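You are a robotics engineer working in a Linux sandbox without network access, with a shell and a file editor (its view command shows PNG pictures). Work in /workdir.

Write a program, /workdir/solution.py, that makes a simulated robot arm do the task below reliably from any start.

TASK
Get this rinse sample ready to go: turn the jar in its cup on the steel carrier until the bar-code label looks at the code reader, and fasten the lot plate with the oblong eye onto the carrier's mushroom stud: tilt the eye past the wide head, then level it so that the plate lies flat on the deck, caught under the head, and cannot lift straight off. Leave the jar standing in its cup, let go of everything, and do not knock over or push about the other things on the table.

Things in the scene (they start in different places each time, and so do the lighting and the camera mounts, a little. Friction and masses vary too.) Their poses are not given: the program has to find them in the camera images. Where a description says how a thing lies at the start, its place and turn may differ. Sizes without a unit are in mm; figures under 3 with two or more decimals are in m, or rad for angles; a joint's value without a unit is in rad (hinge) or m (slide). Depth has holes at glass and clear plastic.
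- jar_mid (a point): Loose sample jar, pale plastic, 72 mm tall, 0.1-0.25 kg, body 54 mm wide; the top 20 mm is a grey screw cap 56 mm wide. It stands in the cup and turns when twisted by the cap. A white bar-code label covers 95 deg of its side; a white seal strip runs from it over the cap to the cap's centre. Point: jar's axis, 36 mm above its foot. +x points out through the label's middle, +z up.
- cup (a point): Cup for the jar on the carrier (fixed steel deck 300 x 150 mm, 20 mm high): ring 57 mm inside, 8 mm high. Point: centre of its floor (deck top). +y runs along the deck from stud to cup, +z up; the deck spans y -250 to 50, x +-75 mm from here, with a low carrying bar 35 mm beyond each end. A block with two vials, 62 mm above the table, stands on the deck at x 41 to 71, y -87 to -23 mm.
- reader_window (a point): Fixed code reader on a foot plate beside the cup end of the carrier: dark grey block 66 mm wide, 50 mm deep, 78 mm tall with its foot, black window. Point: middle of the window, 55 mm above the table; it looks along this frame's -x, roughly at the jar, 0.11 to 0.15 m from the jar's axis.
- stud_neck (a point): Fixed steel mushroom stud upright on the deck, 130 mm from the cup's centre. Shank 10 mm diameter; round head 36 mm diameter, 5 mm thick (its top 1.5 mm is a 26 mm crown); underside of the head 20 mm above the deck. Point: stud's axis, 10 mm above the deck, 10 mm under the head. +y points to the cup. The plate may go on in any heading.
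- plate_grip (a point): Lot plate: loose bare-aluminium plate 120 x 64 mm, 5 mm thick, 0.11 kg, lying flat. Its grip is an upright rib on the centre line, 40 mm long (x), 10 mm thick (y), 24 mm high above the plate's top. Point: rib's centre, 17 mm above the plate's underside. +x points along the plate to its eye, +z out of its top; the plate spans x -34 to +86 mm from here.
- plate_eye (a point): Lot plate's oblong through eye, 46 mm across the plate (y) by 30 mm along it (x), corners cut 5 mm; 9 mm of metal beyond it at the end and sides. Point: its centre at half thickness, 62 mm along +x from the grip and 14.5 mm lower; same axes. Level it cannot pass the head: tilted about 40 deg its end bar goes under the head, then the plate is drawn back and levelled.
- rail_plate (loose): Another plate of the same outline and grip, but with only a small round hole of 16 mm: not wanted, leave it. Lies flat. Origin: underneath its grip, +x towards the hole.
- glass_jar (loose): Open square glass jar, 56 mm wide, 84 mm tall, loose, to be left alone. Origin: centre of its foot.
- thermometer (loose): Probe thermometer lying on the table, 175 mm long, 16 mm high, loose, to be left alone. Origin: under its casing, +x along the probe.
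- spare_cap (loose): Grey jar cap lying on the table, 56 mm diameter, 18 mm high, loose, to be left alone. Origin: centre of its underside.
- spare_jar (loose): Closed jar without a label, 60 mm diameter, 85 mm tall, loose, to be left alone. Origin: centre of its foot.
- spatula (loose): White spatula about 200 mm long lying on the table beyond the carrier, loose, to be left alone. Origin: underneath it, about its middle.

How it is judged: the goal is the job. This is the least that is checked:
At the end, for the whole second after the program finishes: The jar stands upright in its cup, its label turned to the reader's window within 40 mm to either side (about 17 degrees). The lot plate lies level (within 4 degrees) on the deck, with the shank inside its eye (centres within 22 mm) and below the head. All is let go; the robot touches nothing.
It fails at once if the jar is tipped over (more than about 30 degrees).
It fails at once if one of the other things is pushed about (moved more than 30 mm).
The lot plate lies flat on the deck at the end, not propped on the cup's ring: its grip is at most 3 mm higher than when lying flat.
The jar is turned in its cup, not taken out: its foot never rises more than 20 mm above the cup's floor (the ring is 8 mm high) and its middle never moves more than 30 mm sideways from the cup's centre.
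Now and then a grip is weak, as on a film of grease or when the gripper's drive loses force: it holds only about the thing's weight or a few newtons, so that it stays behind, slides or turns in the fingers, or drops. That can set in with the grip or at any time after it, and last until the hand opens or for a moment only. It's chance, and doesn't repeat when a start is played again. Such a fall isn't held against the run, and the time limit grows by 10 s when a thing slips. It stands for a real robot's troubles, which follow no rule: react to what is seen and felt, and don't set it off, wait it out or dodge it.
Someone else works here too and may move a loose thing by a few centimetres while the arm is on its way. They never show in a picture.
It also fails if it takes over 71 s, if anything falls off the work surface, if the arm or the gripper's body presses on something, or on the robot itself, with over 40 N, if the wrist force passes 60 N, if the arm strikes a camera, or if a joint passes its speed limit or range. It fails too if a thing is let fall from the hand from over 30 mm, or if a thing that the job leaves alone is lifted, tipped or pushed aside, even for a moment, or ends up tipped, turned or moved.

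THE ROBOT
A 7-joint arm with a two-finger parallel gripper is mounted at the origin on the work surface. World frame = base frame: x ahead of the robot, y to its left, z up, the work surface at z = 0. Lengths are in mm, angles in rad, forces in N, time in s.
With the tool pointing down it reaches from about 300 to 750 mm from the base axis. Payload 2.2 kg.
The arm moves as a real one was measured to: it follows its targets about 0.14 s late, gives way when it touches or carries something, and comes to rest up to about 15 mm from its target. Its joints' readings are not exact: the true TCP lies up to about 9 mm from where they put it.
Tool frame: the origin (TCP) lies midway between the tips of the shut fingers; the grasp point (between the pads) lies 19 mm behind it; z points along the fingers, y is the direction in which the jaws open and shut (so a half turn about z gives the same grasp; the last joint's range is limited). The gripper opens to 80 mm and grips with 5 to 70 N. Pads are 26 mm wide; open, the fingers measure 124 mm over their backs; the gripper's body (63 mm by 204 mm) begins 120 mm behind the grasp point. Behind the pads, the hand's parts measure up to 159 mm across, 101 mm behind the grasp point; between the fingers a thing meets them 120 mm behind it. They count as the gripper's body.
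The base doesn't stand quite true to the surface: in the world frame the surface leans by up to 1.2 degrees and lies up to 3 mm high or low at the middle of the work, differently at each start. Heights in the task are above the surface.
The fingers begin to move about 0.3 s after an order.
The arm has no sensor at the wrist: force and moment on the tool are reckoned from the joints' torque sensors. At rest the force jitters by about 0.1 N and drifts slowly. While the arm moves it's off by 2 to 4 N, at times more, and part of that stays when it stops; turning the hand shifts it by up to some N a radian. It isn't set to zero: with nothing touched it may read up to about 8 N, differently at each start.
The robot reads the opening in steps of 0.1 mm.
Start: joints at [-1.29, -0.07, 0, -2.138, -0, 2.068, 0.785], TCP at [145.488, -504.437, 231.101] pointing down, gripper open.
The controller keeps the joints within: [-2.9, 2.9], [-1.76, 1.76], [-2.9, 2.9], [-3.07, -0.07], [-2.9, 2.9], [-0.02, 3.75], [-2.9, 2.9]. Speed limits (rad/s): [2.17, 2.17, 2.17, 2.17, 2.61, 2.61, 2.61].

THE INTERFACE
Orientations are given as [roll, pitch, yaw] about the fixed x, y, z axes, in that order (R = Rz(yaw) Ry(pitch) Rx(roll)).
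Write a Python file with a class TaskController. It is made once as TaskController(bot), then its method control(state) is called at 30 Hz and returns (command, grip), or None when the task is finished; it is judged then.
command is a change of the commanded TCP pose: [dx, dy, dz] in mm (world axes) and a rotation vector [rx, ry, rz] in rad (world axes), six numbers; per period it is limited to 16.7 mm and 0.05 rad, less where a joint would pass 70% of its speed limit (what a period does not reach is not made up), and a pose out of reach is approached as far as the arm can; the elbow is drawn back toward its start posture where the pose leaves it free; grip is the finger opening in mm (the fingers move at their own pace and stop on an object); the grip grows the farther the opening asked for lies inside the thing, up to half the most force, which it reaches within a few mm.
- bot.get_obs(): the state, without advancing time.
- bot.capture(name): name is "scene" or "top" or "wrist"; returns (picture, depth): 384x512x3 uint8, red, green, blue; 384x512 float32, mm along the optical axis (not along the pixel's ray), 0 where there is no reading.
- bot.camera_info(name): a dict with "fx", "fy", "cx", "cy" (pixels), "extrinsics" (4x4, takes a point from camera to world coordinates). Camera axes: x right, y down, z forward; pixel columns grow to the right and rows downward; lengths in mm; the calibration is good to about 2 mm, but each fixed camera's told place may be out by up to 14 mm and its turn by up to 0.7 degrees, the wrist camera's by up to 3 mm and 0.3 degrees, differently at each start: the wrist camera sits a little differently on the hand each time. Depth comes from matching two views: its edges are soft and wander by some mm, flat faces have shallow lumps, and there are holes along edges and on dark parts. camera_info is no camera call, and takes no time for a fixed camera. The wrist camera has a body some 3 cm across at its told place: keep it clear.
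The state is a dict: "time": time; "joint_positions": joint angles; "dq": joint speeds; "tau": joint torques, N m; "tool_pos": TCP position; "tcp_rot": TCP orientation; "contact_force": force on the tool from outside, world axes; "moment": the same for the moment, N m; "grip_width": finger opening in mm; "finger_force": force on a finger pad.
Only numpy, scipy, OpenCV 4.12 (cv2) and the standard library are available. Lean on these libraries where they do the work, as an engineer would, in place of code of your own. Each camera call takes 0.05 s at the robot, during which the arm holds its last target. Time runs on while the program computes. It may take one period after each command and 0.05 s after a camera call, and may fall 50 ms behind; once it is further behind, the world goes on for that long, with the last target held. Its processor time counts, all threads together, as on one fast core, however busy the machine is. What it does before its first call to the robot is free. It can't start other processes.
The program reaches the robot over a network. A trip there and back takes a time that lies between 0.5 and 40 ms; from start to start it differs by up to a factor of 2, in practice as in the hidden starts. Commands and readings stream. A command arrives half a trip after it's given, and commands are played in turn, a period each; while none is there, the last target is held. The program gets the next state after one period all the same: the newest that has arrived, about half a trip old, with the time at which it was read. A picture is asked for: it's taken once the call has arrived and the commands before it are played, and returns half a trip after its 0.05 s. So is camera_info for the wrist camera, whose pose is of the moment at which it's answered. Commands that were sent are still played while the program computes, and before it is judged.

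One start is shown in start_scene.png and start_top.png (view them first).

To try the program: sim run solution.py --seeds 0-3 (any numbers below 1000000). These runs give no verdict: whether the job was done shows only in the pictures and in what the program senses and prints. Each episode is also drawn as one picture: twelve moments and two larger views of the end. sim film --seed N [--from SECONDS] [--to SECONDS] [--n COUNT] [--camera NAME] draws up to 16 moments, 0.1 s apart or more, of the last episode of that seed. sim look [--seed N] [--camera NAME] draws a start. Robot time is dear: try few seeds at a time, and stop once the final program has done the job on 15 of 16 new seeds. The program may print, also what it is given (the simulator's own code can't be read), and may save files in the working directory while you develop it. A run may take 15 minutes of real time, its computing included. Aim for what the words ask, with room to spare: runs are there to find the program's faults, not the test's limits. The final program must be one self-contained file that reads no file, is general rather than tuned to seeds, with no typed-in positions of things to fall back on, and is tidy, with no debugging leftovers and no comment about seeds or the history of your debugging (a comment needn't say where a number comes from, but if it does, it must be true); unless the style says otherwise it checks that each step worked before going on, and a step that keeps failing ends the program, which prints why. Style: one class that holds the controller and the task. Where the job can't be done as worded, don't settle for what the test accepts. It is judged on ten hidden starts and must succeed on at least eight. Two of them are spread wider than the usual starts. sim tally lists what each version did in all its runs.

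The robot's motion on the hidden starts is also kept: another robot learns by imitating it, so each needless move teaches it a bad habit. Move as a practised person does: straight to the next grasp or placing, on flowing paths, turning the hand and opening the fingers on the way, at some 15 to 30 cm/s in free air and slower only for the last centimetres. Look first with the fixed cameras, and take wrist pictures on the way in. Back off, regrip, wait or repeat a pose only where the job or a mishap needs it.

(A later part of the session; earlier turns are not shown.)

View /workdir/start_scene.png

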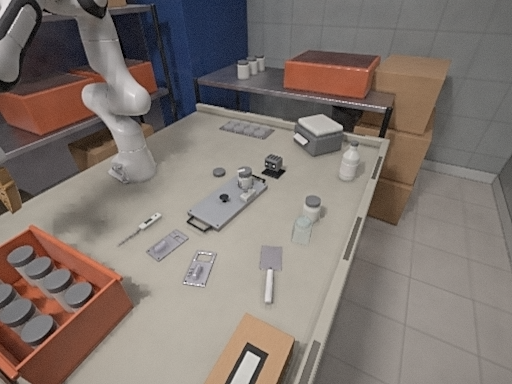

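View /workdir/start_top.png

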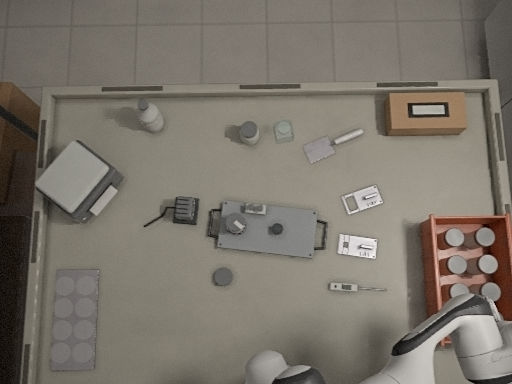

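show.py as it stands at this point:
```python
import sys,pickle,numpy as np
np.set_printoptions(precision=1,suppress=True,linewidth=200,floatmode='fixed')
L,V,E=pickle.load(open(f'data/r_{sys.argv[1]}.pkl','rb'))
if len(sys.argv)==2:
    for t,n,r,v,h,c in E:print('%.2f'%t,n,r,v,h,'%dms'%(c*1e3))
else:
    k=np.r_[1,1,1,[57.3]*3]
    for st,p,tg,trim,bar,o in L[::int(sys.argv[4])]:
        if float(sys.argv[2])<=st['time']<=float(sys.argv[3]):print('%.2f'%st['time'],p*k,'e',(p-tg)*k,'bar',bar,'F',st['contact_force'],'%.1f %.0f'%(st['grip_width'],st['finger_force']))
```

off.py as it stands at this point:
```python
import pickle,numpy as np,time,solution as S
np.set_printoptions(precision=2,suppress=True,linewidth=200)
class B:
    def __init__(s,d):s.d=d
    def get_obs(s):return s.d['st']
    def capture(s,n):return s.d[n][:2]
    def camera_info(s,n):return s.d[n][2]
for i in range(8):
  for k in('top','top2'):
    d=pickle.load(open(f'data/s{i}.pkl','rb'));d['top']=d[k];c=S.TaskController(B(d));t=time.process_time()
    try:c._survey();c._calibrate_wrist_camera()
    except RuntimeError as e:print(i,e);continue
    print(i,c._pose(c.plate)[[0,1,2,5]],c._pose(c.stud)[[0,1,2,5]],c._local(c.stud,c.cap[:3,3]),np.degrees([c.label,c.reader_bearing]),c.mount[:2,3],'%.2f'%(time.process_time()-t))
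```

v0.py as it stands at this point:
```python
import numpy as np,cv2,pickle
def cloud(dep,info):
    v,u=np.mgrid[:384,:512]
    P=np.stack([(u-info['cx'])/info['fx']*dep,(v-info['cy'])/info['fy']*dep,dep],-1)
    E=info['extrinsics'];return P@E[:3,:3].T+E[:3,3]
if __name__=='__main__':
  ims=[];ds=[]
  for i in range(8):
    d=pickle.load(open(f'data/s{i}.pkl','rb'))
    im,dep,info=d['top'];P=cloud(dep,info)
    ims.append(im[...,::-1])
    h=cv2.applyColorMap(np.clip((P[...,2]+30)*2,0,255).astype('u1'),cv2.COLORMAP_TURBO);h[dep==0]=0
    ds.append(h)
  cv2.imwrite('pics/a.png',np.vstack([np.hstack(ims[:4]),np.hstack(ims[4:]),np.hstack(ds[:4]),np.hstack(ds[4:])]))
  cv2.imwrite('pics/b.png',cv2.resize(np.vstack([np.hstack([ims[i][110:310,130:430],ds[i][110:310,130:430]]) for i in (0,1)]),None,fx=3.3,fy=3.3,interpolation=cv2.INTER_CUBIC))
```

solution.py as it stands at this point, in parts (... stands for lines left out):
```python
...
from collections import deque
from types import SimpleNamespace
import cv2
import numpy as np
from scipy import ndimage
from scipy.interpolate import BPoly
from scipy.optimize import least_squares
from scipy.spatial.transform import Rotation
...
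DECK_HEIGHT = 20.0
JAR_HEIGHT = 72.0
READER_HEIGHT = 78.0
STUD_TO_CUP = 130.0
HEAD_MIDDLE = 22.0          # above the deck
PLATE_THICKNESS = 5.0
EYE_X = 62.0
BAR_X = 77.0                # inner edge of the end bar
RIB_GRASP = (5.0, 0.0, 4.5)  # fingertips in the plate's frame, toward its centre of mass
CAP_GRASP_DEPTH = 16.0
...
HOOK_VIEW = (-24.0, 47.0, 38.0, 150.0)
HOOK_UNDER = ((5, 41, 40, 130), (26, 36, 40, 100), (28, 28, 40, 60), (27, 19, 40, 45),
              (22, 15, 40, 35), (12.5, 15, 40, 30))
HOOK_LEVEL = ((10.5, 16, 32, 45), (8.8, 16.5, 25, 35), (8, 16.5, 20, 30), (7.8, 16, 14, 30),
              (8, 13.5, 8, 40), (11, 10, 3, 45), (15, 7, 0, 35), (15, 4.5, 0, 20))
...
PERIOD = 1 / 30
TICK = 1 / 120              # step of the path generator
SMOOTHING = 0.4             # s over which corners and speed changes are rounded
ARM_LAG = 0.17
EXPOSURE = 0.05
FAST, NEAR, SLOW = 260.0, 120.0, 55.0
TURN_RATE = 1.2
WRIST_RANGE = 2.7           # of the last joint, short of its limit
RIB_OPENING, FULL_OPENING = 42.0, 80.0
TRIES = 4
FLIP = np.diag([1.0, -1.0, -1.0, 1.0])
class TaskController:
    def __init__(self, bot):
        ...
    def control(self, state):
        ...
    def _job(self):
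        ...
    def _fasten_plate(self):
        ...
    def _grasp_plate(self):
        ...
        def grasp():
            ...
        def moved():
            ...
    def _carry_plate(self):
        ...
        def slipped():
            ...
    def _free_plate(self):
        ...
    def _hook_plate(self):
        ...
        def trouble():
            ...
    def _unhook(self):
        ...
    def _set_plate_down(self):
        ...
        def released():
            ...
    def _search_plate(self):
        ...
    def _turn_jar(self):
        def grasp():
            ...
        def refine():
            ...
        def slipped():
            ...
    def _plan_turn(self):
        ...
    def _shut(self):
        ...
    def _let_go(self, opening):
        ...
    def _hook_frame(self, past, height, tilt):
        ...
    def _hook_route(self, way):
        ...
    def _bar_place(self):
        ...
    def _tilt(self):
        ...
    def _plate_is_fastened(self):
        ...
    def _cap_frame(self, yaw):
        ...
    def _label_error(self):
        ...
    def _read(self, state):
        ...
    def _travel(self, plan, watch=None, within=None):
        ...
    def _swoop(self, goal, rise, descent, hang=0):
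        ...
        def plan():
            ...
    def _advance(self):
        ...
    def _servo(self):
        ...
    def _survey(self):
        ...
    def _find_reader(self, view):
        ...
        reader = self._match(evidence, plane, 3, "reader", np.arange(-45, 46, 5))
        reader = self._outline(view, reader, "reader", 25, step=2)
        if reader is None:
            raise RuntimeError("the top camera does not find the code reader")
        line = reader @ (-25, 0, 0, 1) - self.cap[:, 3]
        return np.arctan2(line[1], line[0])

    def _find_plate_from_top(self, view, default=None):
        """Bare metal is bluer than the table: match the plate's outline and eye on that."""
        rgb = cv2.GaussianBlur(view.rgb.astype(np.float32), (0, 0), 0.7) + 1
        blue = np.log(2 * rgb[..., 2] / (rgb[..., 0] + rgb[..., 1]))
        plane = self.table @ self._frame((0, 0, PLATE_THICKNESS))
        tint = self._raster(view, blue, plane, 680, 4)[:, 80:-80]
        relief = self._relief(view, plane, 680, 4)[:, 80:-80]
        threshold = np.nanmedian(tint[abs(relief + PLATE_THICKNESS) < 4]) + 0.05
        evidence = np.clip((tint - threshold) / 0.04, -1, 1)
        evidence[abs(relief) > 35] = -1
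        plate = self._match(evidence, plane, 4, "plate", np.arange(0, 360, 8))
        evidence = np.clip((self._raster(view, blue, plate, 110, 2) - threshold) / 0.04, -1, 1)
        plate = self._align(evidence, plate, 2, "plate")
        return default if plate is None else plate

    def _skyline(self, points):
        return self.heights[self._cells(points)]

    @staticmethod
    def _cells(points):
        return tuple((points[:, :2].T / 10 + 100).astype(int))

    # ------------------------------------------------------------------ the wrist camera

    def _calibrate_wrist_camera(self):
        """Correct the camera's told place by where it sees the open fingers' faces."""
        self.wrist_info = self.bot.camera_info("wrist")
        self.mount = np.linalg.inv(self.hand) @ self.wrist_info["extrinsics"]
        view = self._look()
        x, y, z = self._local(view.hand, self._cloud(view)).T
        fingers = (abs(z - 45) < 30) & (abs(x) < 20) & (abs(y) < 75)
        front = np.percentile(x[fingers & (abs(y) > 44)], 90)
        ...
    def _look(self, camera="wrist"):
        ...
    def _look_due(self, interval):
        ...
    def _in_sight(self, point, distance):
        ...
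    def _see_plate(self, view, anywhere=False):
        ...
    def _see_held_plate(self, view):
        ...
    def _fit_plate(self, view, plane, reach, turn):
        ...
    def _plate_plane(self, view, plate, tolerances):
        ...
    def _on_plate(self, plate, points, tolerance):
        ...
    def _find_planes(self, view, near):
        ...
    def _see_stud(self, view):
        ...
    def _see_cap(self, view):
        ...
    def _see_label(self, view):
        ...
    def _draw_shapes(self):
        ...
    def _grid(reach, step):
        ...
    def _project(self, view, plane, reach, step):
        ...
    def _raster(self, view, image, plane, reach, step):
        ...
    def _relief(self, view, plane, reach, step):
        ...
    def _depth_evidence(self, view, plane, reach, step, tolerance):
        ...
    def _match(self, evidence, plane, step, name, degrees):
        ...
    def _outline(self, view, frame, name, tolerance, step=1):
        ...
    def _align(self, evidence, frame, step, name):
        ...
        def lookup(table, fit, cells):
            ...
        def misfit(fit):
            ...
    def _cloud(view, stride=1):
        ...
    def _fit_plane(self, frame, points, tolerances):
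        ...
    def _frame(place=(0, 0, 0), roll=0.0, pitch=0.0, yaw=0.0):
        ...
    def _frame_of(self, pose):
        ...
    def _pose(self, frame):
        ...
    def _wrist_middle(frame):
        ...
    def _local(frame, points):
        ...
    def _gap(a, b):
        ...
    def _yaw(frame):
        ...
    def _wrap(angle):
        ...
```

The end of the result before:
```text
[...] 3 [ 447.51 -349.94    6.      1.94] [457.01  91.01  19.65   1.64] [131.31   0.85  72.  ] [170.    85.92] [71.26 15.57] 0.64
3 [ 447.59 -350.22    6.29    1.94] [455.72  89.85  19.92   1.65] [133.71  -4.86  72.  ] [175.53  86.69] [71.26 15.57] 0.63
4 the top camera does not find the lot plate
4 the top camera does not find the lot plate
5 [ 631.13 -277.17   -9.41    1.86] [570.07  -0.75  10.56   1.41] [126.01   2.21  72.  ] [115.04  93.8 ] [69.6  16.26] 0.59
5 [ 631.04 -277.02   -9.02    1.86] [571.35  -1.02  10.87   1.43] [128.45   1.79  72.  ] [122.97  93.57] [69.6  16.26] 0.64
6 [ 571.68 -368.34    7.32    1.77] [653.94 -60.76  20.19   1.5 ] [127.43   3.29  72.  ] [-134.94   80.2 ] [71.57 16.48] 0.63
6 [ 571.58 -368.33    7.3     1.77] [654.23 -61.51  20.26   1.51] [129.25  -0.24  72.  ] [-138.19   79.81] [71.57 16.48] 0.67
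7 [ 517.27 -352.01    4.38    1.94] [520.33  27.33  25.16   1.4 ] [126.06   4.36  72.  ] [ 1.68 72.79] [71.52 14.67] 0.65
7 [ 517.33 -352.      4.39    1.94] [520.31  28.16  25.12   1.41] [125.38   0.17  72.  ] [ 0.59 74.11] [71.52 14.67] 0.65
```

```bash
cd /workdir; cat > v5.py <<'E'
exec(open('off.py').read().split('for i in')[0])
import cv2
ims=[]
for i in(0,1,4):
    d=pickle.load(open(f'data/s{i}.pkl','rb'));c=S.TaskController(B(d));m=c._match
    def mm(e,p,s,n,dg):
        r=m(e,p,s,n,dg)
        if n=='plate':ims.append((np.nan_to_num(e)*120+128).astype('u1'));print(c._pose(r))
        return r
    c._match=mm
    try:c._survey()
    except RuntimeError as e:print(e)
cv2.imwrite('pics/a.png',cv2.resize(np.hstack(ims),None,fx=3,fy=3,interpolation=0))
E
python3 v5.py
```

View /workdir/pics/a.png

```text
[ 716.   -204.02    6.13    0.     -0.01    1.68]
[ 511.97 -284.01  -11.11    0.02   -0.01    1.54]
the top camera does not find the lot plate
[ 408.05 -280.      0.38   -0.02   -0.     -1.54]
the top camera does not find the lot plate
```

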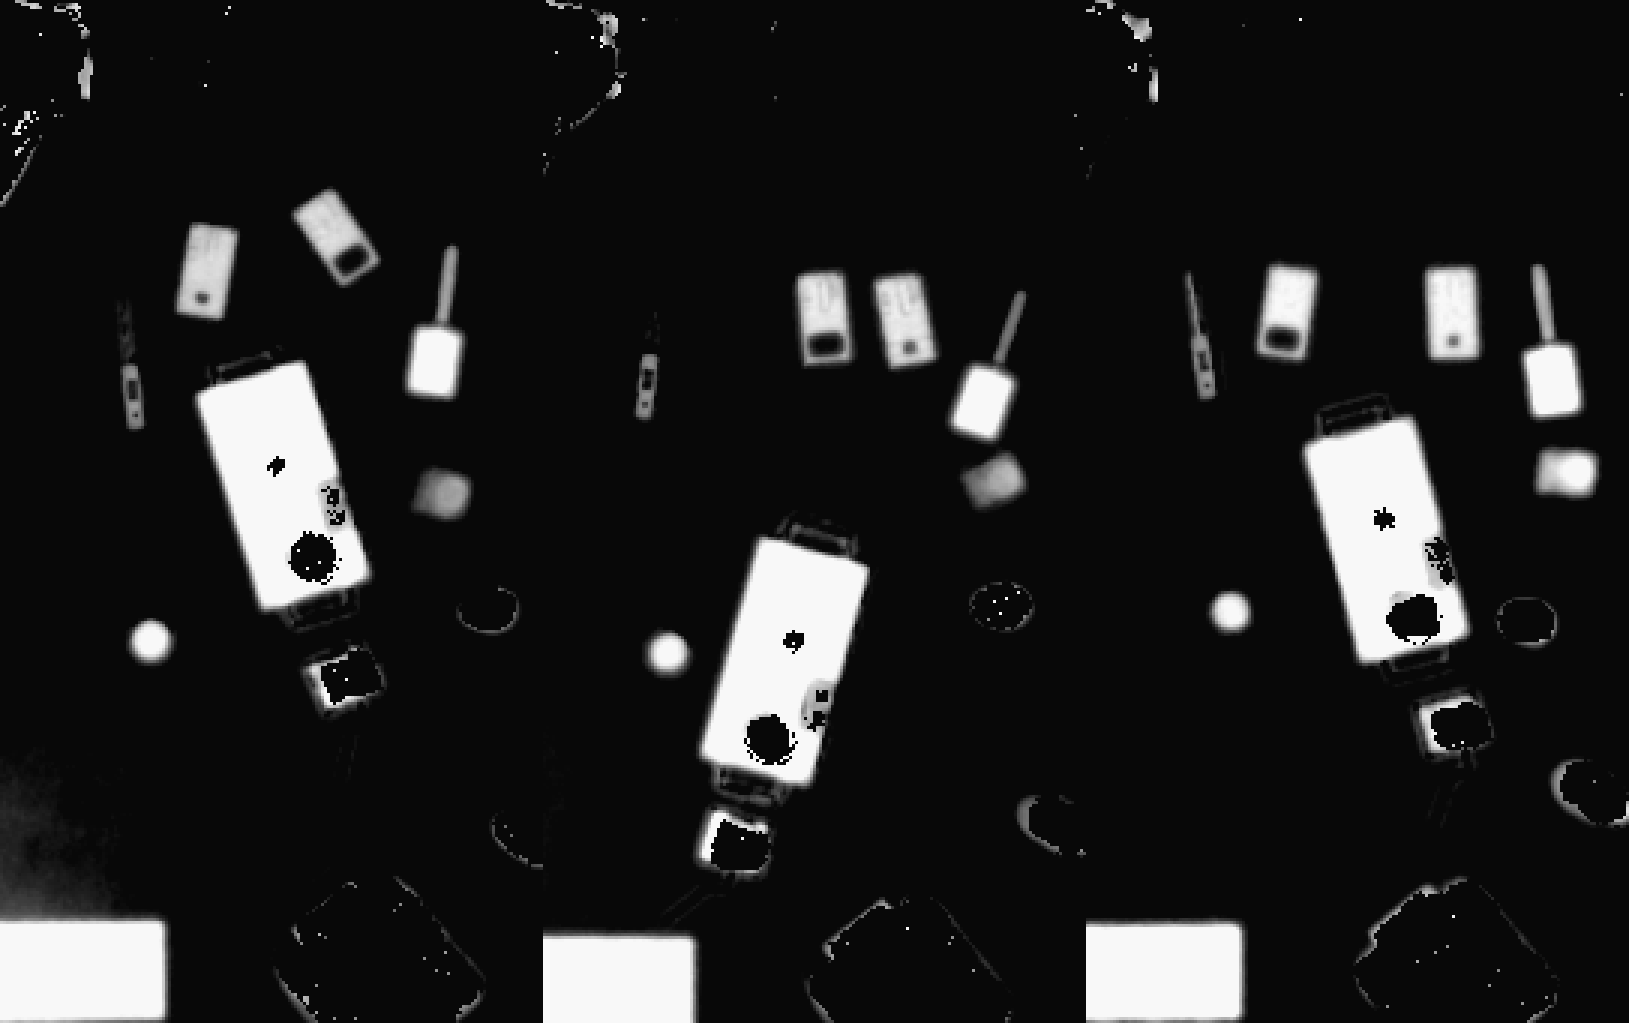

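```bash
cd /workdir; python3 - <<'E'
s=open('solution.py').read()
a=s.index('    def _find_plate_from_top');b=s.index('    def _skyline')
s=s[:a]+'''    def _find_plate_from_top(self, view, default=None):
        """Bare metal is bluer than the table: take the plate-sized patch with the widest eye."""
        rgb = cv2.GaussianBlur(view.rgb.astype(np.float32), (0, 0), 0.7) + 1
        blue = np.log(2 * rgb[..., 2] / (rgb[..., 0] + rgb[..., 1]))
        plane = self.table @ self._frame((0, 0, PLATE_THICKNESS))
        reach, step = 680, 2
        tint = self._raster(view, blue, plane, reach, step)
        on_table = abs(self._relief(view, plane, reach, step) + PLATE_THICKNESS) < 4
        tint = np.nan_to_num(tint - np.nanmedian(tint[on_table]))
        plate, widest = default, 0.45
        for threshold in (0.025, 0.04, 0.055, 0.07):
            metal = (tint > threshold).astype(np.uint8)
            for contour in cv2.findContours(metal, cv2.RETR_LIST, cv2.CHAIN_APPROX_SIMPLE)[0]:
                centre, size, degrees = cv2.minAreaRect(contour)
                if abs(max(size) * step - 120) > 12 or abs(min(size) * step - 64) > 10:
                    continue
                for yaw in np.radians(degrees + 90 * (size[0] < size[1])) + np.array([0, np.pi]):
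                    along = np.array([np.cos(yaw), np.sin(yaw)]) / step
                    rib = centre - 26 * along
                    eye, body = (cv2.getRectSubPix(tint, (13, 13), tuple(rib + x * along)).mean()
                                 for x in (EYE_X, 26))
                    if body > threshold and 1 - eye / body > widest:
                        widest = 1 - eye / body
                        plate = plane @ self._frame((*(rib * step - reach), 0), yaw=yaw)
        return plate

'''+s[b:]
open('solution.py','w').write(s)
E
sed 's/^\( *\)if body > threshold and/\1if eye<.85*body: print("%.2f"%(1-eye\/body),end=" ")\n&/' solution.py > dbg.py; sed 's/solution as S/dbg as S/' off.py | python3 -
cat solution.py devtail.py > dev.py; sim run dev.py --seeds 0
```

```text
0.25 0.84 0.25 0.84 0.25 0 [ 572.12 -387.2     5.      0.97] [504.34 -64.29  23.73   1.29] [129.8   -2.01  72.  ] [-39.73  73.04] [73.17 16.53] 0.59
0.24 0.84 0.24 0.84 0.24 0.24 0 [ 571.8  -387.29    5.06    0.97] [505.47 -64.29  23.84   1.28] [129.92   2.23  72.  ] [-38.11  71.66] [73.17 16.53] 0.61
0.26 0.82 0.26 0.81 0.26 0.81 0.26 1 [ 509.87 -284.03  -11.07    1.47] [464.55 170.4    8.9    1.84] [128.04   0.2   72.  ] [-94.33 104.01] [72.3  13.37] 0.52
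0.25 0.83 0.25 0.83 0.25 0.25 1 [ 510.14 -284.13  -11.02    1.48] [465.04 169.51   8.85   1.84] [128.47   1.19  72.  ] [-95.3  103.21] [72.3  13.37] 0.62
0.24 0.84 0.24 0.84 0.24 0.84 0.25 2 [ 535.47 -379.78    2.35    1.3 ] [601.97  -2.09  24.19   1.33] [129.46   2.67  72.  ] [113.87  81.12] [73.79 15.92] 0.60
0.23 0.85 0.23 0.85 0.23 0.85 0.23 2 [ 535.67 -379.67    2.3     1.31] [602.07  -2.51  24.     1.33] [131.1    2.83  72.  ] [118.89  81.52] [73.79 15.92] 0.62
0.24 0.85 0.24 0.84 0.24 0.24 3 [ 447.88 -350.64    6.01    1.93] [457.01  91.01  19.65   1.64] [131.31   0.85  72.  ] [170.    85.92] [71.26 15.57] 0.62
0.23 0.84 0.23 0.84 0.23 0.23 3 [ 448.12 -350.23    6.29    1.94] [455.72  89.85  19.92   1.65] [133.71  -4.86  72.  ] [175.53  86.69] [71.26 15.57] 0.58
0.20 0.79 0.17 0.20 0.79 0.20 0.79 0.20 4 [ 410.32 -291.33    0.35    1.73] [527.78   7.33  13.17   1.29] [134.02   2.44  72.  ] [176.52  64.9 ] [70.85 15.6 ] 0.60
0.22 0.79 0.17 0.22 0.79 0.22 0.79 0.22 4 [ 410.4  -291.13    0.47    1.74] [530.32   7.45  13.33   1.3 ] [132.05   5.69  72.  ] [172.08  64.62] [70.85 15.6 ] 0.59
0.29 0.83 0.29 0.83 0.29 0.83 0.29 5 [ 631.5  -277.75   -9.43    1.87] [570.07  -0.75  10.56   1.41] [126.01   2.21  72.  ] [115.04  93.8 ] [69.6  16.26] 0.65
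0.27 0.83 0.27 0.83 0.27 0.83 0.27 5 [ 631.28 -277.3    -9.03    1.86] [571.35  -1.02  10.87   1.43] [128.45   1.79  72.  ] [122.97  93.57] [69.6  16.26] 0.66
0.24 0.83 0.15 0.24 0.83 0.24 0.83 0.24 6 [ 571.79 -368.75    7.32    1.77] [653.94 -60.76  20.19   1.5 ] [127.43   3.29  72.  ] [-134.94   80.2 ] [71.57 16.48] 0.56
0.26 0.82 0.19 0.26 0.82 0.26 0.82 0.26 6 [ 571.79 -368.75    7.3     1.77] [654.23 -61.51  20.26   1.51] [129.25  -0.24  72.  ] [-138.19   79.81] [71.57 16.48] 0.51
0.22 0.84 0.22 0.83 0.22 0.83 0.22 7 [ 517.56 -352.13    4.38    1.94] [520.33  27.33  25.16   1.4 ] [126.06   4.36  72.  ] [ 1.68 72.79] [71.52 14.67] 0.58
0.22 0.84 0.22 0.84 0.22 0.84 0.22 7 [ 517.73 -352.36    4.39    1.94] [520.31  28.16  25.12   1.41] [125.38   0.17  72.  ] [ 0.59 74.11] [71.52 14.67] 0.62
seed 0: ran (18.24 s, 1.07 s of it while the program computed)
  peaks (forces smoothed over 0.04 s; joint_speed as a share of its limit): {'wrist_N': 6.1, 'joint_speed': 0.56}
  printed:
    The plate is not where it was seen.
    The plate is not where it was seen.
    The plate is not where it was seen.
    Stopped: the plate is not on the stud after 4 tries
    log 24095
seed 0 drawn, picture: /workdir/pics/film_11_0.png
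1 run
```

```bash
cd /workdir; python3 show.py 24095; python3 show.py 24095 0 7 3
```

```text
0.05 _see_label True [-39.7   0.0] [ 145.5 -504.4  231.3] 3ms
1.76 _see_plate True [ 572.4 -393.1    6.3    0.2   -0.1   56.5] [ 440.5 -420.0  165.7] 54ms
2.11 _see_plate True [ 572.9 -393.2    6.8   -0.0    0.0   56.8] [ 513.8 -403.3  129.1] 64ms
2.46 _see_plate True [ 573.9 -393.1    7.5    0.0    0.0   57.0] [ 574.1 -389.2   60.6] 55ms
2.81 _see_plate True [ 573.6 -392.6    7.5    0.1    0.1   56.6] [ 578.8 -391.8   34.9] 63ms
3.92 _see_held_plate True [-4.6  0.2 -1.4  0.1 -0.0  0.2] [ 578.0 -390.0    9.4] 41ms
4.31 _see_held_plate True [-4.4  0.4 -1.3  0.0  0.0  0.2] [ 578.6 -389.6   21.7] 33ms
4.31 _see_stud False [504.3 -64.3  23.7   0.5  -0.5  73.7] [ 578.6 -389.6   21.7] 0ms
4.70 _see_held_plate True [-4.1  0.1 -1.3 -0.0  0.0  0.4] [ 563.9 -318.3   88.7] 31ms
4.70 _see_stud False [504.3 -64.3  23.7   0.5  -0.5  73.7] [ 563.9 -318.3   88.7] 0ms
5.08 _see_held_plate True [-4.2  0.4 -1.3  0.1  0.1  0.2] [ 516.1 -231.9  106.3] 35ms
5.08 _see_stud False [504.3 -64.3  23.7   0.5  -0.5  73.7] [ 516.1 -231.9  106.3] 0ms
5.43 _see_held_plate True [-4.1  0.2 -1.3  0.1  0.0  0.3] [ 487.9 -157.0  118.2] 34ms
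5.43 _see_stud True [505.4 -66.0  24.7  -0.1  -0.3  73.7] [ 487.9 -157.0  118.2] 12ms
5.95 _see_held_plate True [-4.5  0.2 -1.2  0.0  0.1  0.4] [ 482.4 -115.0  118.5] 31ms
6.47 _see_held_plate True [-4.2  0.1 -1.3  0.1 -0.0  0.4] [496.3 -97.2  93.0] 39ms
6.98 _see_held_plate True [-4.2  0.1 -1.3  0.1 -0.0  0.5] [ 496.9 -106.8   82.1] 31ms
7.50 _see_held_plate True [-4.0  0.1 -1.3  0.2 -0.8  0.5] [ 488.7 -121.9   74.2] 34ms
8.03 _see_held_plate True [-4.2 -0.1 -1.4  0.1 -0.9  0.8] [ 487.3 -126.6   57.4] 30ms
8.54 _see_held_plate True [-4.1  0.1 -1.3  0.1 -0.7  0.5] [ 484.5 -125.6   42.1] 34ms
9.06 _see_held_plate True [-4.6  0.2 -1.2  0.2 -0.6  0.1] [ 486.4 -121.4   30.6] 30ms
10.14 _see_plate False [ 484.8 -126.0   29.5   -0.0   -0.2   73.3] [ 492.7 -121.9   36.1] 68ms
10.72 _see_plate True [ 491.2 -113.6   29.4    0.1    0.2 -107.4] [ 485.5 -125.9  140.7] 328ms
11.07 _see_plate True [ 491.0 -114.4   29.3    0.1   -0.1 -107.3] [ 482.7 -125.9  145.2] 66ms
11.43 _see_plate True [ 491.9 -113.8   29.3    0.1    0.2 -106.9] [ 485.1 -124.5  136.4] 55ms
11.78 _see_plate True [ 491.9 -112.9   29.4    0.1    0.3 -106.7] [ 486.8 -124.0  126.9] 57ms
12.17 _see_plate True [ 492.2 -113.4   29.5   -0.1    0.4 -107.1] [ 487.7 -122.6  115.4] 58ms
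12.55 _see_plate False [ 492.2 -113.4   29.5   -0.1    0.4 -107.1] [ 487.7 -122.1  102.5] 72ms
12.93 _see_plate False [ 492.2 -113.4   29.5   -0.1    0.4 -107.1] [ 489.5 -122.0   99.5] 71ms
14.08 _see_plate True [ 491.9 -114.3   29.4    0.4    0.3 -107.5] [ 490.2 -112.8  140.6] 349ms
14.43 _see_plate False [ 491.9 -114.3   29.4    0.4    0.3 -107.5] [ 492.7 -113.0  137.5] 70ms
14.82 _see_plate False [ 491.9 -114.3   29.4    0.4    0.3 -107.5] [ 488.0 -116.4   85.6] 75ms
15.21 _see_plate True [ 491.1 -113.5   29.4    0.6    0.4 -106.7] [ 493.3 -117.1  138.5] 345ms
15.56 _see_plate False [ 491.1 -113.5   29.4    0.6    0.4 -106.7] [ 490.3 -114.4  139.3] 70ms
15.94 _see_plate False [ 491.1 -113.5   29.4    0.6    0.4 -106.7] [ 487.1 -116.3   85.7] 80ms
16.32 _see_plate False [ 491.1 -113.5   29.4    0.6    0.4 -106.7] [ 491.8 -116.9  137.5] 507ms
16.71 _see_plate True [ 491.3 -114.5   29.4    0.2    0.3 -107.5] [ 490.2 -114.1  144.5] 306ms
0.20 [ 145.5 -504.4  231.3    0.0   -0.0  -73.9] e [-0.0  0.0 -0.0  0.0  0.0 -0.0] bar [0.0 0.0 0.0] F [ 1.5  0.9 -1.6] 80.5 0
0.30 [ 145.5 -504.3  231.3   -0.0   -0.0  -73.9] e [ 0.0  0.0 -0.0  0.0 -0.0 -0.0] bar [0.0 0.0 0.0] F [ 1.0  0.4 -1.4] 80.5 0
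0.40 [ 147.5 -503.8  231.3   -0.0   -0.0  -73.2] e [-0.3 -0.1  0.1 -0.0  0.0 -0.0] bar [0.0 0.0 0.0] F [ 0.2 -0.1 -1.2] 80.5 0
0.50 [ 155.9 -501.2  231.2   -0.0   -0.0  -70.2] e [-2.8 -0.6  0.8 -0.1  0.0 -0.3] bar [0.0 0.0 0.0] F [-1.1 -0.2 -2.4] 80.5 0
0.60 [ 173.6 -495.2  230.4   -0.1    0.1  -64.8] e [-5.1 -0.2  1.8 -0.2  0.1 -1.0] bar [0.0 0.0 0.0] F [-1.7 -0.2 -1.6] 74.3 0
0.70 [ 198.7 -487.2  227.8   -0.2    0.1  -58.0] e [-2.7  1.4  1.9 -0.3  0.1 -1.0] bar [0.0 0.0 0.0] F [-2.1  1.0 -2.5] 64.7 0
0.80 [ 224.8 -478.7  223.0   -0.2    0.0  -50.7] e [ 0.6  3.5  0.5 -0.3  0.1 -0.5] bar [0.0 0.0 0.0] F [-1.9  1.3 -2.4] 54.8 0
0.90 [ 247.0 -470.9  217.1   -0.2    0.1  -43.6] e [-0.0  4.9 -1.6 -0.3  0.2 -0.3] bar [0.0 0.0 0.0] F [-2.9  2.0 -2.9] 45.1 0
1.00 [ 266.7 -465.5  212.7   -0.1    0.1  -36.7] e [-3.0  3.9 -1.7 -0.2  0.2 -0.3] bar [0.0 0.0 0.0] F [-6.2  0.8 -2.8] 42.4 0
1.10 [ 288.1 -461.4  209.5    0.1    0.0  -29.9] e [-4.4  1.6 -0.1 -0.1  0.1 -0.4] bar [0.0 0.0 0.0] F [-6.3  0.1 -2.5] 42.0 0
1.20 [ 312.5 -455.8  205.4    0.2   -0.1  -23.0] e [-2.8  0.7  1.0  0.0  0.0 -0.3] bar [0.0 0.0 0.0] F [-6.0 -0.7 -2.5] 42.0 0
1.30 [ 338.1 -448.1  199.4    0.5   -0.3  -16.1] e [ 0.1  2.0  0.7  0.3 -0.2 -0.3] bar [0.0 0.0 0.0] F [-8.2 -1.0 -1.6] 42.0 0
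1.40 [ 362.5 -440.2  192.2    0.8   -0.5   -9.2] e [ 1.7  3.5 -0.2  0.5 -0.3 -0.3] bar [0.0 0.0 0.0] F [-8.0 -0.2 -2.3] 42.0 0
1.50 [ 383.9 -434.5  185.1    0.7   -0.5   -2.2] e [ 0.3  2.8 -0.4  0.4 -0.3 -0.2] bar [0.0 0.0 0.0] F [-9.0 -1.1 -2.3] 42.0 0
1.60 [ 405.0 -429.4  178.2    0.6   -0.4    4.7] e [-1.4  1.5  0.2  0.2 -0.2 -0.2] bar [0.0 0.0 0.0] F [-8.8 -2.9 -3.5] 42.0 0
1.76 [ 440.5 -420.0  165.7    0.5   -0.4   15.4] e [-1.9  0.8  1.3  0.1 -0.1 -0.3] bar [0.0 0.0 0.0] F [-8.9 -4.6 -3.5] 42.0 0
1.86 [ 459.4 -414.6  157.0    0.6   -0.3   20.5] e [-5.7 -0.1  2.6  0.2 -0.1 -2.1] bar [0.0 0.0 0.0] F [-9.8 -5.9 -1.9] 42.0 0
1.96 [ 477.9 -410.8  147.8    0.5   -0.2   27.3] e [-9.6 -1.8  4.6  0.1  0.0 -2.1] bar [0.0 0.0 0.0] F [-10.7  -7.1  -2.0] 42.0 0
2.11 [ 513.8 -403.3  129.1    0.2   -0.1   39.1] e [-5.7  0.0  5.3 -0.0  0.0 -0.5] bar [0.0 0.0 0.0] F [-8.6 -8.3 -2.9] 42.0 0
2.21 [ 537.5 -396.9  111.7    0.2   -0.1   45.2] e [-1.2  1.9  3.3  0.1 -0.0 -0.3] bar [0.0 0.0 0.0] F [-11.5  -8.8  -1.5] 42.0 0
2.31 [ 557.3 -392.6   90.5    0.2   -0.1   50.9] e [ 3.2  2.1 -1.4  0.1 -0.1  0.7] bar [0.0 0.0 0.0] F [ -6.0 -11.1  -1.4] 42.0 0
2.46 [ 574.1 -389.2   60.6    0.3   -0.5   55.3] e [ 5.5  1.7 -8.4  0.3 -0.5  0.7] bar [0.0 0.0 0.0] F [ -7.5 -10.8  -3.8] 42.0 0
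2.56 [ 577.0 -390.8   48.7    0.3   -0.4   56.6] e [ 4.2 -1.0 -7.2  0.3 -0.4  0.7] bar [0.0 0.0 0.0] F [ -7.3 -11.6  -2.7] 42.0 0
2.66 [ 577.8 -392.2   41.8    0.1   -0.2   57.3] e [ 2.9 -3.0 -3.5  0.1 -0.3  0.7] bar [0.0 0.0 0.0] F [ -8.6 -12.0  -2.6] 42.0 0
2.81 [ 578.8 -391.8   34.9    0.0    0.1   57.6] e [ 2.4 -2.9  0.0 -0.0  0.1  0.7] bar [0.0 0.0 0.0] F [ -8.9 -12.6  -2.7] 42.0 0
2.91 [ 579.6 -391.0   30.2   -0.0    0.3   57.8] e [ 3.0 -2.0  0.8 -0.0  0.3  0.8] bar [0.0 0.0 0.0] F [ -7.0 -12.1  -1.7] 42.0 0
3.01 [ 579.5 -391.6   24.2   -0.0    0.5   57.8] e [ 2.9 -2.7  0.3 -0.1  0.5  0.9] bar [0.0 0.0 0.0] F [ -8.7 -11.3  -2.9] 42.0 0
3.11 [ 578.4 -392.8   17.7    0.0    0.5   57.6] e [ 2.0 -4.1 -0.8 -0.0  0.5  0.9] bar [0.0 0.0 0.0] F [ -7.3 -11.7  -3.1] 42.0 0
3.21 [ 577.8 -392.7   12.4    0.1    0.4   57.3] e [ 1.4 -4.2 -1.8 -0.0  0.3  0.7] bar [0.0 0.0 0.0] F [ -8.4 -12.6  -2.6] 42.0 0
3.31 [ 577.6 -391.7    9.8    0.1    0.3   57.1] e [ 1.3 -3.2 -2.4  0.0  0.2  0.5] bar [0.0 0.0 0.0] F [ -9.1 -11.9  -2.3] 42.0 0
3.41 [ 578.6 -390.5    9.4    0.1    0.2   57.0] e [ 2.3 -2.1 -2.6 -0.0  0.2  0.4] bar [0.0 0.0 0.0] F [ -9.9 -11.7  -1.9] 42.0 0
3.51 [ 579.3 -389.8    9.0    0.1    0.2   56.8] e [ 2.9 -1.3 -2.9 -0.0  0.1  0.2] bar [0.0 0.0 0.0] F [-10.3 -10.6  -1.5] 35.9 0
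3.61 [ 579.1 -389.9    8.7    0.1    0.2   56.6] e [ 2.8 -1.4 -3.3 -0.0  0.1  0.0] bar [0.0 0.0 0.0] F [-10.1 -11.3  -2.9] 26.3 0
3.71 [ 578.8 -390.4    8.7    0.1    0.2   56.5] e [ 2.4 -1.9 -3.3 -0.0  0.1 -0.1] bar [0.0 0.0 0.0] F [ -9.5 -11.4  -2.9] 16.4 0
3.81 [ 578.6 -390.6    9.2    0.1    0.1   56.5] e [ 2.3 -2.2 -2.8 -0.0  0.0 -0.1] bar [0.0 0.0 0.0] F [ -9.2 -12.0  -4.0] 7.9 35
3.96 [ 577.8 -389.7    9.5    0.1    0.1   56.6] e [ 1.5 -1.3 -2.5  0.0  0.0 -0.0] bar [-222.5 -182.8  -12.4] F [ -9.8 -11.6  -3.3] 7.9 35
4.06 [ 577.6 -389.1   10.0    0.1    0.1   56.6] e [ 1.2 -0.6 -2.1  0.1  0.1 -0.0] bar [-221.9 -182.3  -11.9] F [ -9.5 -10.1  -3.5] 7.9 35
4.16 [ 577.8 -389.1   12.0    0.0    0.1   56.6] e [ 1.5 -0.6 -1.8 -0.0  0.0 -0.0] bar [-221.8 -182.5   -9.9] F [ -8.5 -10.2  -3.9] 7.9 35
4.31 [ 578.6 -389.6   21.7   -0.3    0.4   56.8] e [ 2.8 -2.7 -4.8 -0.4  0.1  0.0] bar [-221.8 -183.2   -0.6] F [ -8.3 -12.7  -6.5] 7.9 35
4.41 [ 578.1 -384.9   33.4   -0.3    0.9   57.3] e [ 5.3 -5.8 -8.3 -0.4 -0.8 -0.0] bar [-217.1 -180.6   10.4] F [ -9.2 -13.4  -6.3] 7.9 35
4.51 [ 574.0 -372.2   51.1    0.1    3.5   59.2] e [ 7.3 -9.0 -7.0 -0.0 -1.2  0.5] bar [-205.5 -170.6   24.7] F [ -9.0 -16.1  -3.5] 7.9 35
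4.61 [ 569.3 -347.9   72.5    0.3    7.9   60.9] e [10.2 -4.6 -0.0  0.1 -0.7  0.4] bar [-183.5 -156.9   40.2] F [ -9.7 -13.2  -2.1] 7.9 35
4.77 [ 558.7 -298.0   96.0    0.1   14.2   63.7] e [12.8 10.6  6.1 -0.1 -1.1  0.0] bar [-139.2 -128.9   55.3] F [ -7.3 -10.6   0.5] 7.9 35
4.87 [ 543.4 -280.8  102.0    0.4   19.4   65.8] e [ 6.3  4.8  3.6  0.1 -0.3  0.2] bar [-128.7 -106.6   54.8] F [ -8.2 -14.1  -0.2] 7.9 35
4.97 [ 528.1 -260.7  103.1    0.7   23.9   67.6] e [-0.1  1.5 -2.1  0.5  0.1  0.1] bar [-115.7  -83.9   50.3] F [ -8.5 -14.1  -0.1] 7.9 35
5.12 [ 513.8 -223.5  107.9    0.9   29.0   70.1] e [-0.7  3.1 -4.7  0.7 -0.5  0.2] bar [-86.9 -56.7  49.0] F [ -7.1 -12.3  -0.2] 7.9 35
5.22 [ 506.2 -202.6  114.7    0.8   32.2   71.5] e [ 0.5  1.1 -1.0  0.5 -0.5  0.2] bar [-70.9 -41.9  52.0] F [ -5.5 -13.6   2.7] 7.9 35
5.32 [ 497.1 -180.0  119.0    0.6   35.0   72.6] e [-0.9  3.3  1.9  0.3 -0.0  0.2] bar [-53.8 -25.6  53.1] F [ -6.6 -11.8  -0.4] 7.9 35
5.47 [ 485.8 -152.8  117.5    0.5   36.9   73.9] e [-3.2  6.8  0.5  0.2  0.1  0.4] bar [-31.0  -4.9  48.3] F [-7.5 -9.7  1.9] 7.9 35
5.57 [ 481.1 -146.1  116.0    0.6   37.4   74.1] e [-3.9  2.7 -0.4  0.3  0.1  0.4] bar [-26.3   1.8  46.2] F [ -7.1 -12.5   1.2] 7.9 35
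5.67 [ 479.6 -142.8  115.9    0.5   37.7   74.0] e [-3.9 -1.1  0.1  0.3  0.1  0.2] bar [-23.9   4.0  45.8] F [ -5.2 -14.0   2.0] 7.9 35
5.77 [ 479.3 -137.1  116.4    0.2   38.0   73.7] e [-6.0 -3.2  1.4  0.1 -0.1  0.1] bar [-18.8   5.6  45.9] F [ -7.5 -13.2   1.6] 7.9 35
5.87 [ 479.6 -126.4  117.8   -0.2   38.7   73.6] e [-9.2 -3.6  3.9 -0.0 -0.3  0.1] bar [-8.9  8.2 46.6] F [ -5.9 -13.5   2.8] 7.9 35
6.02 [ 485.7 -106.5  117.7   -0.9   39.6   73.6] e [-7.8  0.3  6.5 -0.5  0.1  0.3] bar [10.9  8.0 45.8] F [ -7.9 -11.3   1.9] 7.9 35
6.12 [491.2 -97.2 113.5  -1.1  40.0  73.6] e [-4.8  1.4  5.1 -0.6  0.3  0.3] bar [21.0  5.4 41.1] F [ -6.5 -11.8   1.5] 7.9 35
6.22 [495.1 -93.2 106.4  -0.9  40.1  73.6] e [-2.3  0.7  2.4 -0.5  0.5  0.4] bar [25.8  2.8 33.9] F [ -4.8 -13.4   1.8] 7.9 35
6.32 [496.0 -94.5  99.8  -0.4  40.3  73.5] e [-1.8 -1.9  0.9 -0.0  0.7  0.3] bar [24.6  1.6 27.1] F [ -6.6 -11.0   2.8] 7.9 35
6.47 [496.3 -97.2  93.0  -0.2  40.2  73.3] e [-1.2 -3.8  0.6  0.2  0.6  0.1] bar [22.4  0.1 20.2] F [ -7.3 -12.2   2.4] 7.9 35
6.57 [497.2 -97.4  91.2  -0.4  40.1  73.2] e [ 0.2 -2.2  1.7  0.0  0.5  0.1] bar [22.5 -0.9 18.5] F [ -7.4 -12.3   2.1] 7.9 35
6.67 [498.3 -98.1  90.4  -0.6  40.0  73.1] e [ 2.0 -0.2  2.6 -0.1  0.4 -0.0] bar [22.2 -2.1 17.8] F [ -6.9 -10.7   2.6] 7.9 35
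6.77 [ 498.3 -100.3   89.3   -0.7   40.0   72.9] e [ 2.9  0.4  2.1 -0.2  0.3 -0.3] bar [20.1 -3.0 16.8] F [ -7.6 -11.7   1.4] 7.9 35
6.87 [ 497.2 -103.6   86.9   -0.8   39.8   72.7] e [ 2.7  0.1 -0.2 -0.3  0.2 -0.5] bar [16.8 -3.1 14.6] F [-7.9 -9.9  1.6] 7.9 35
```

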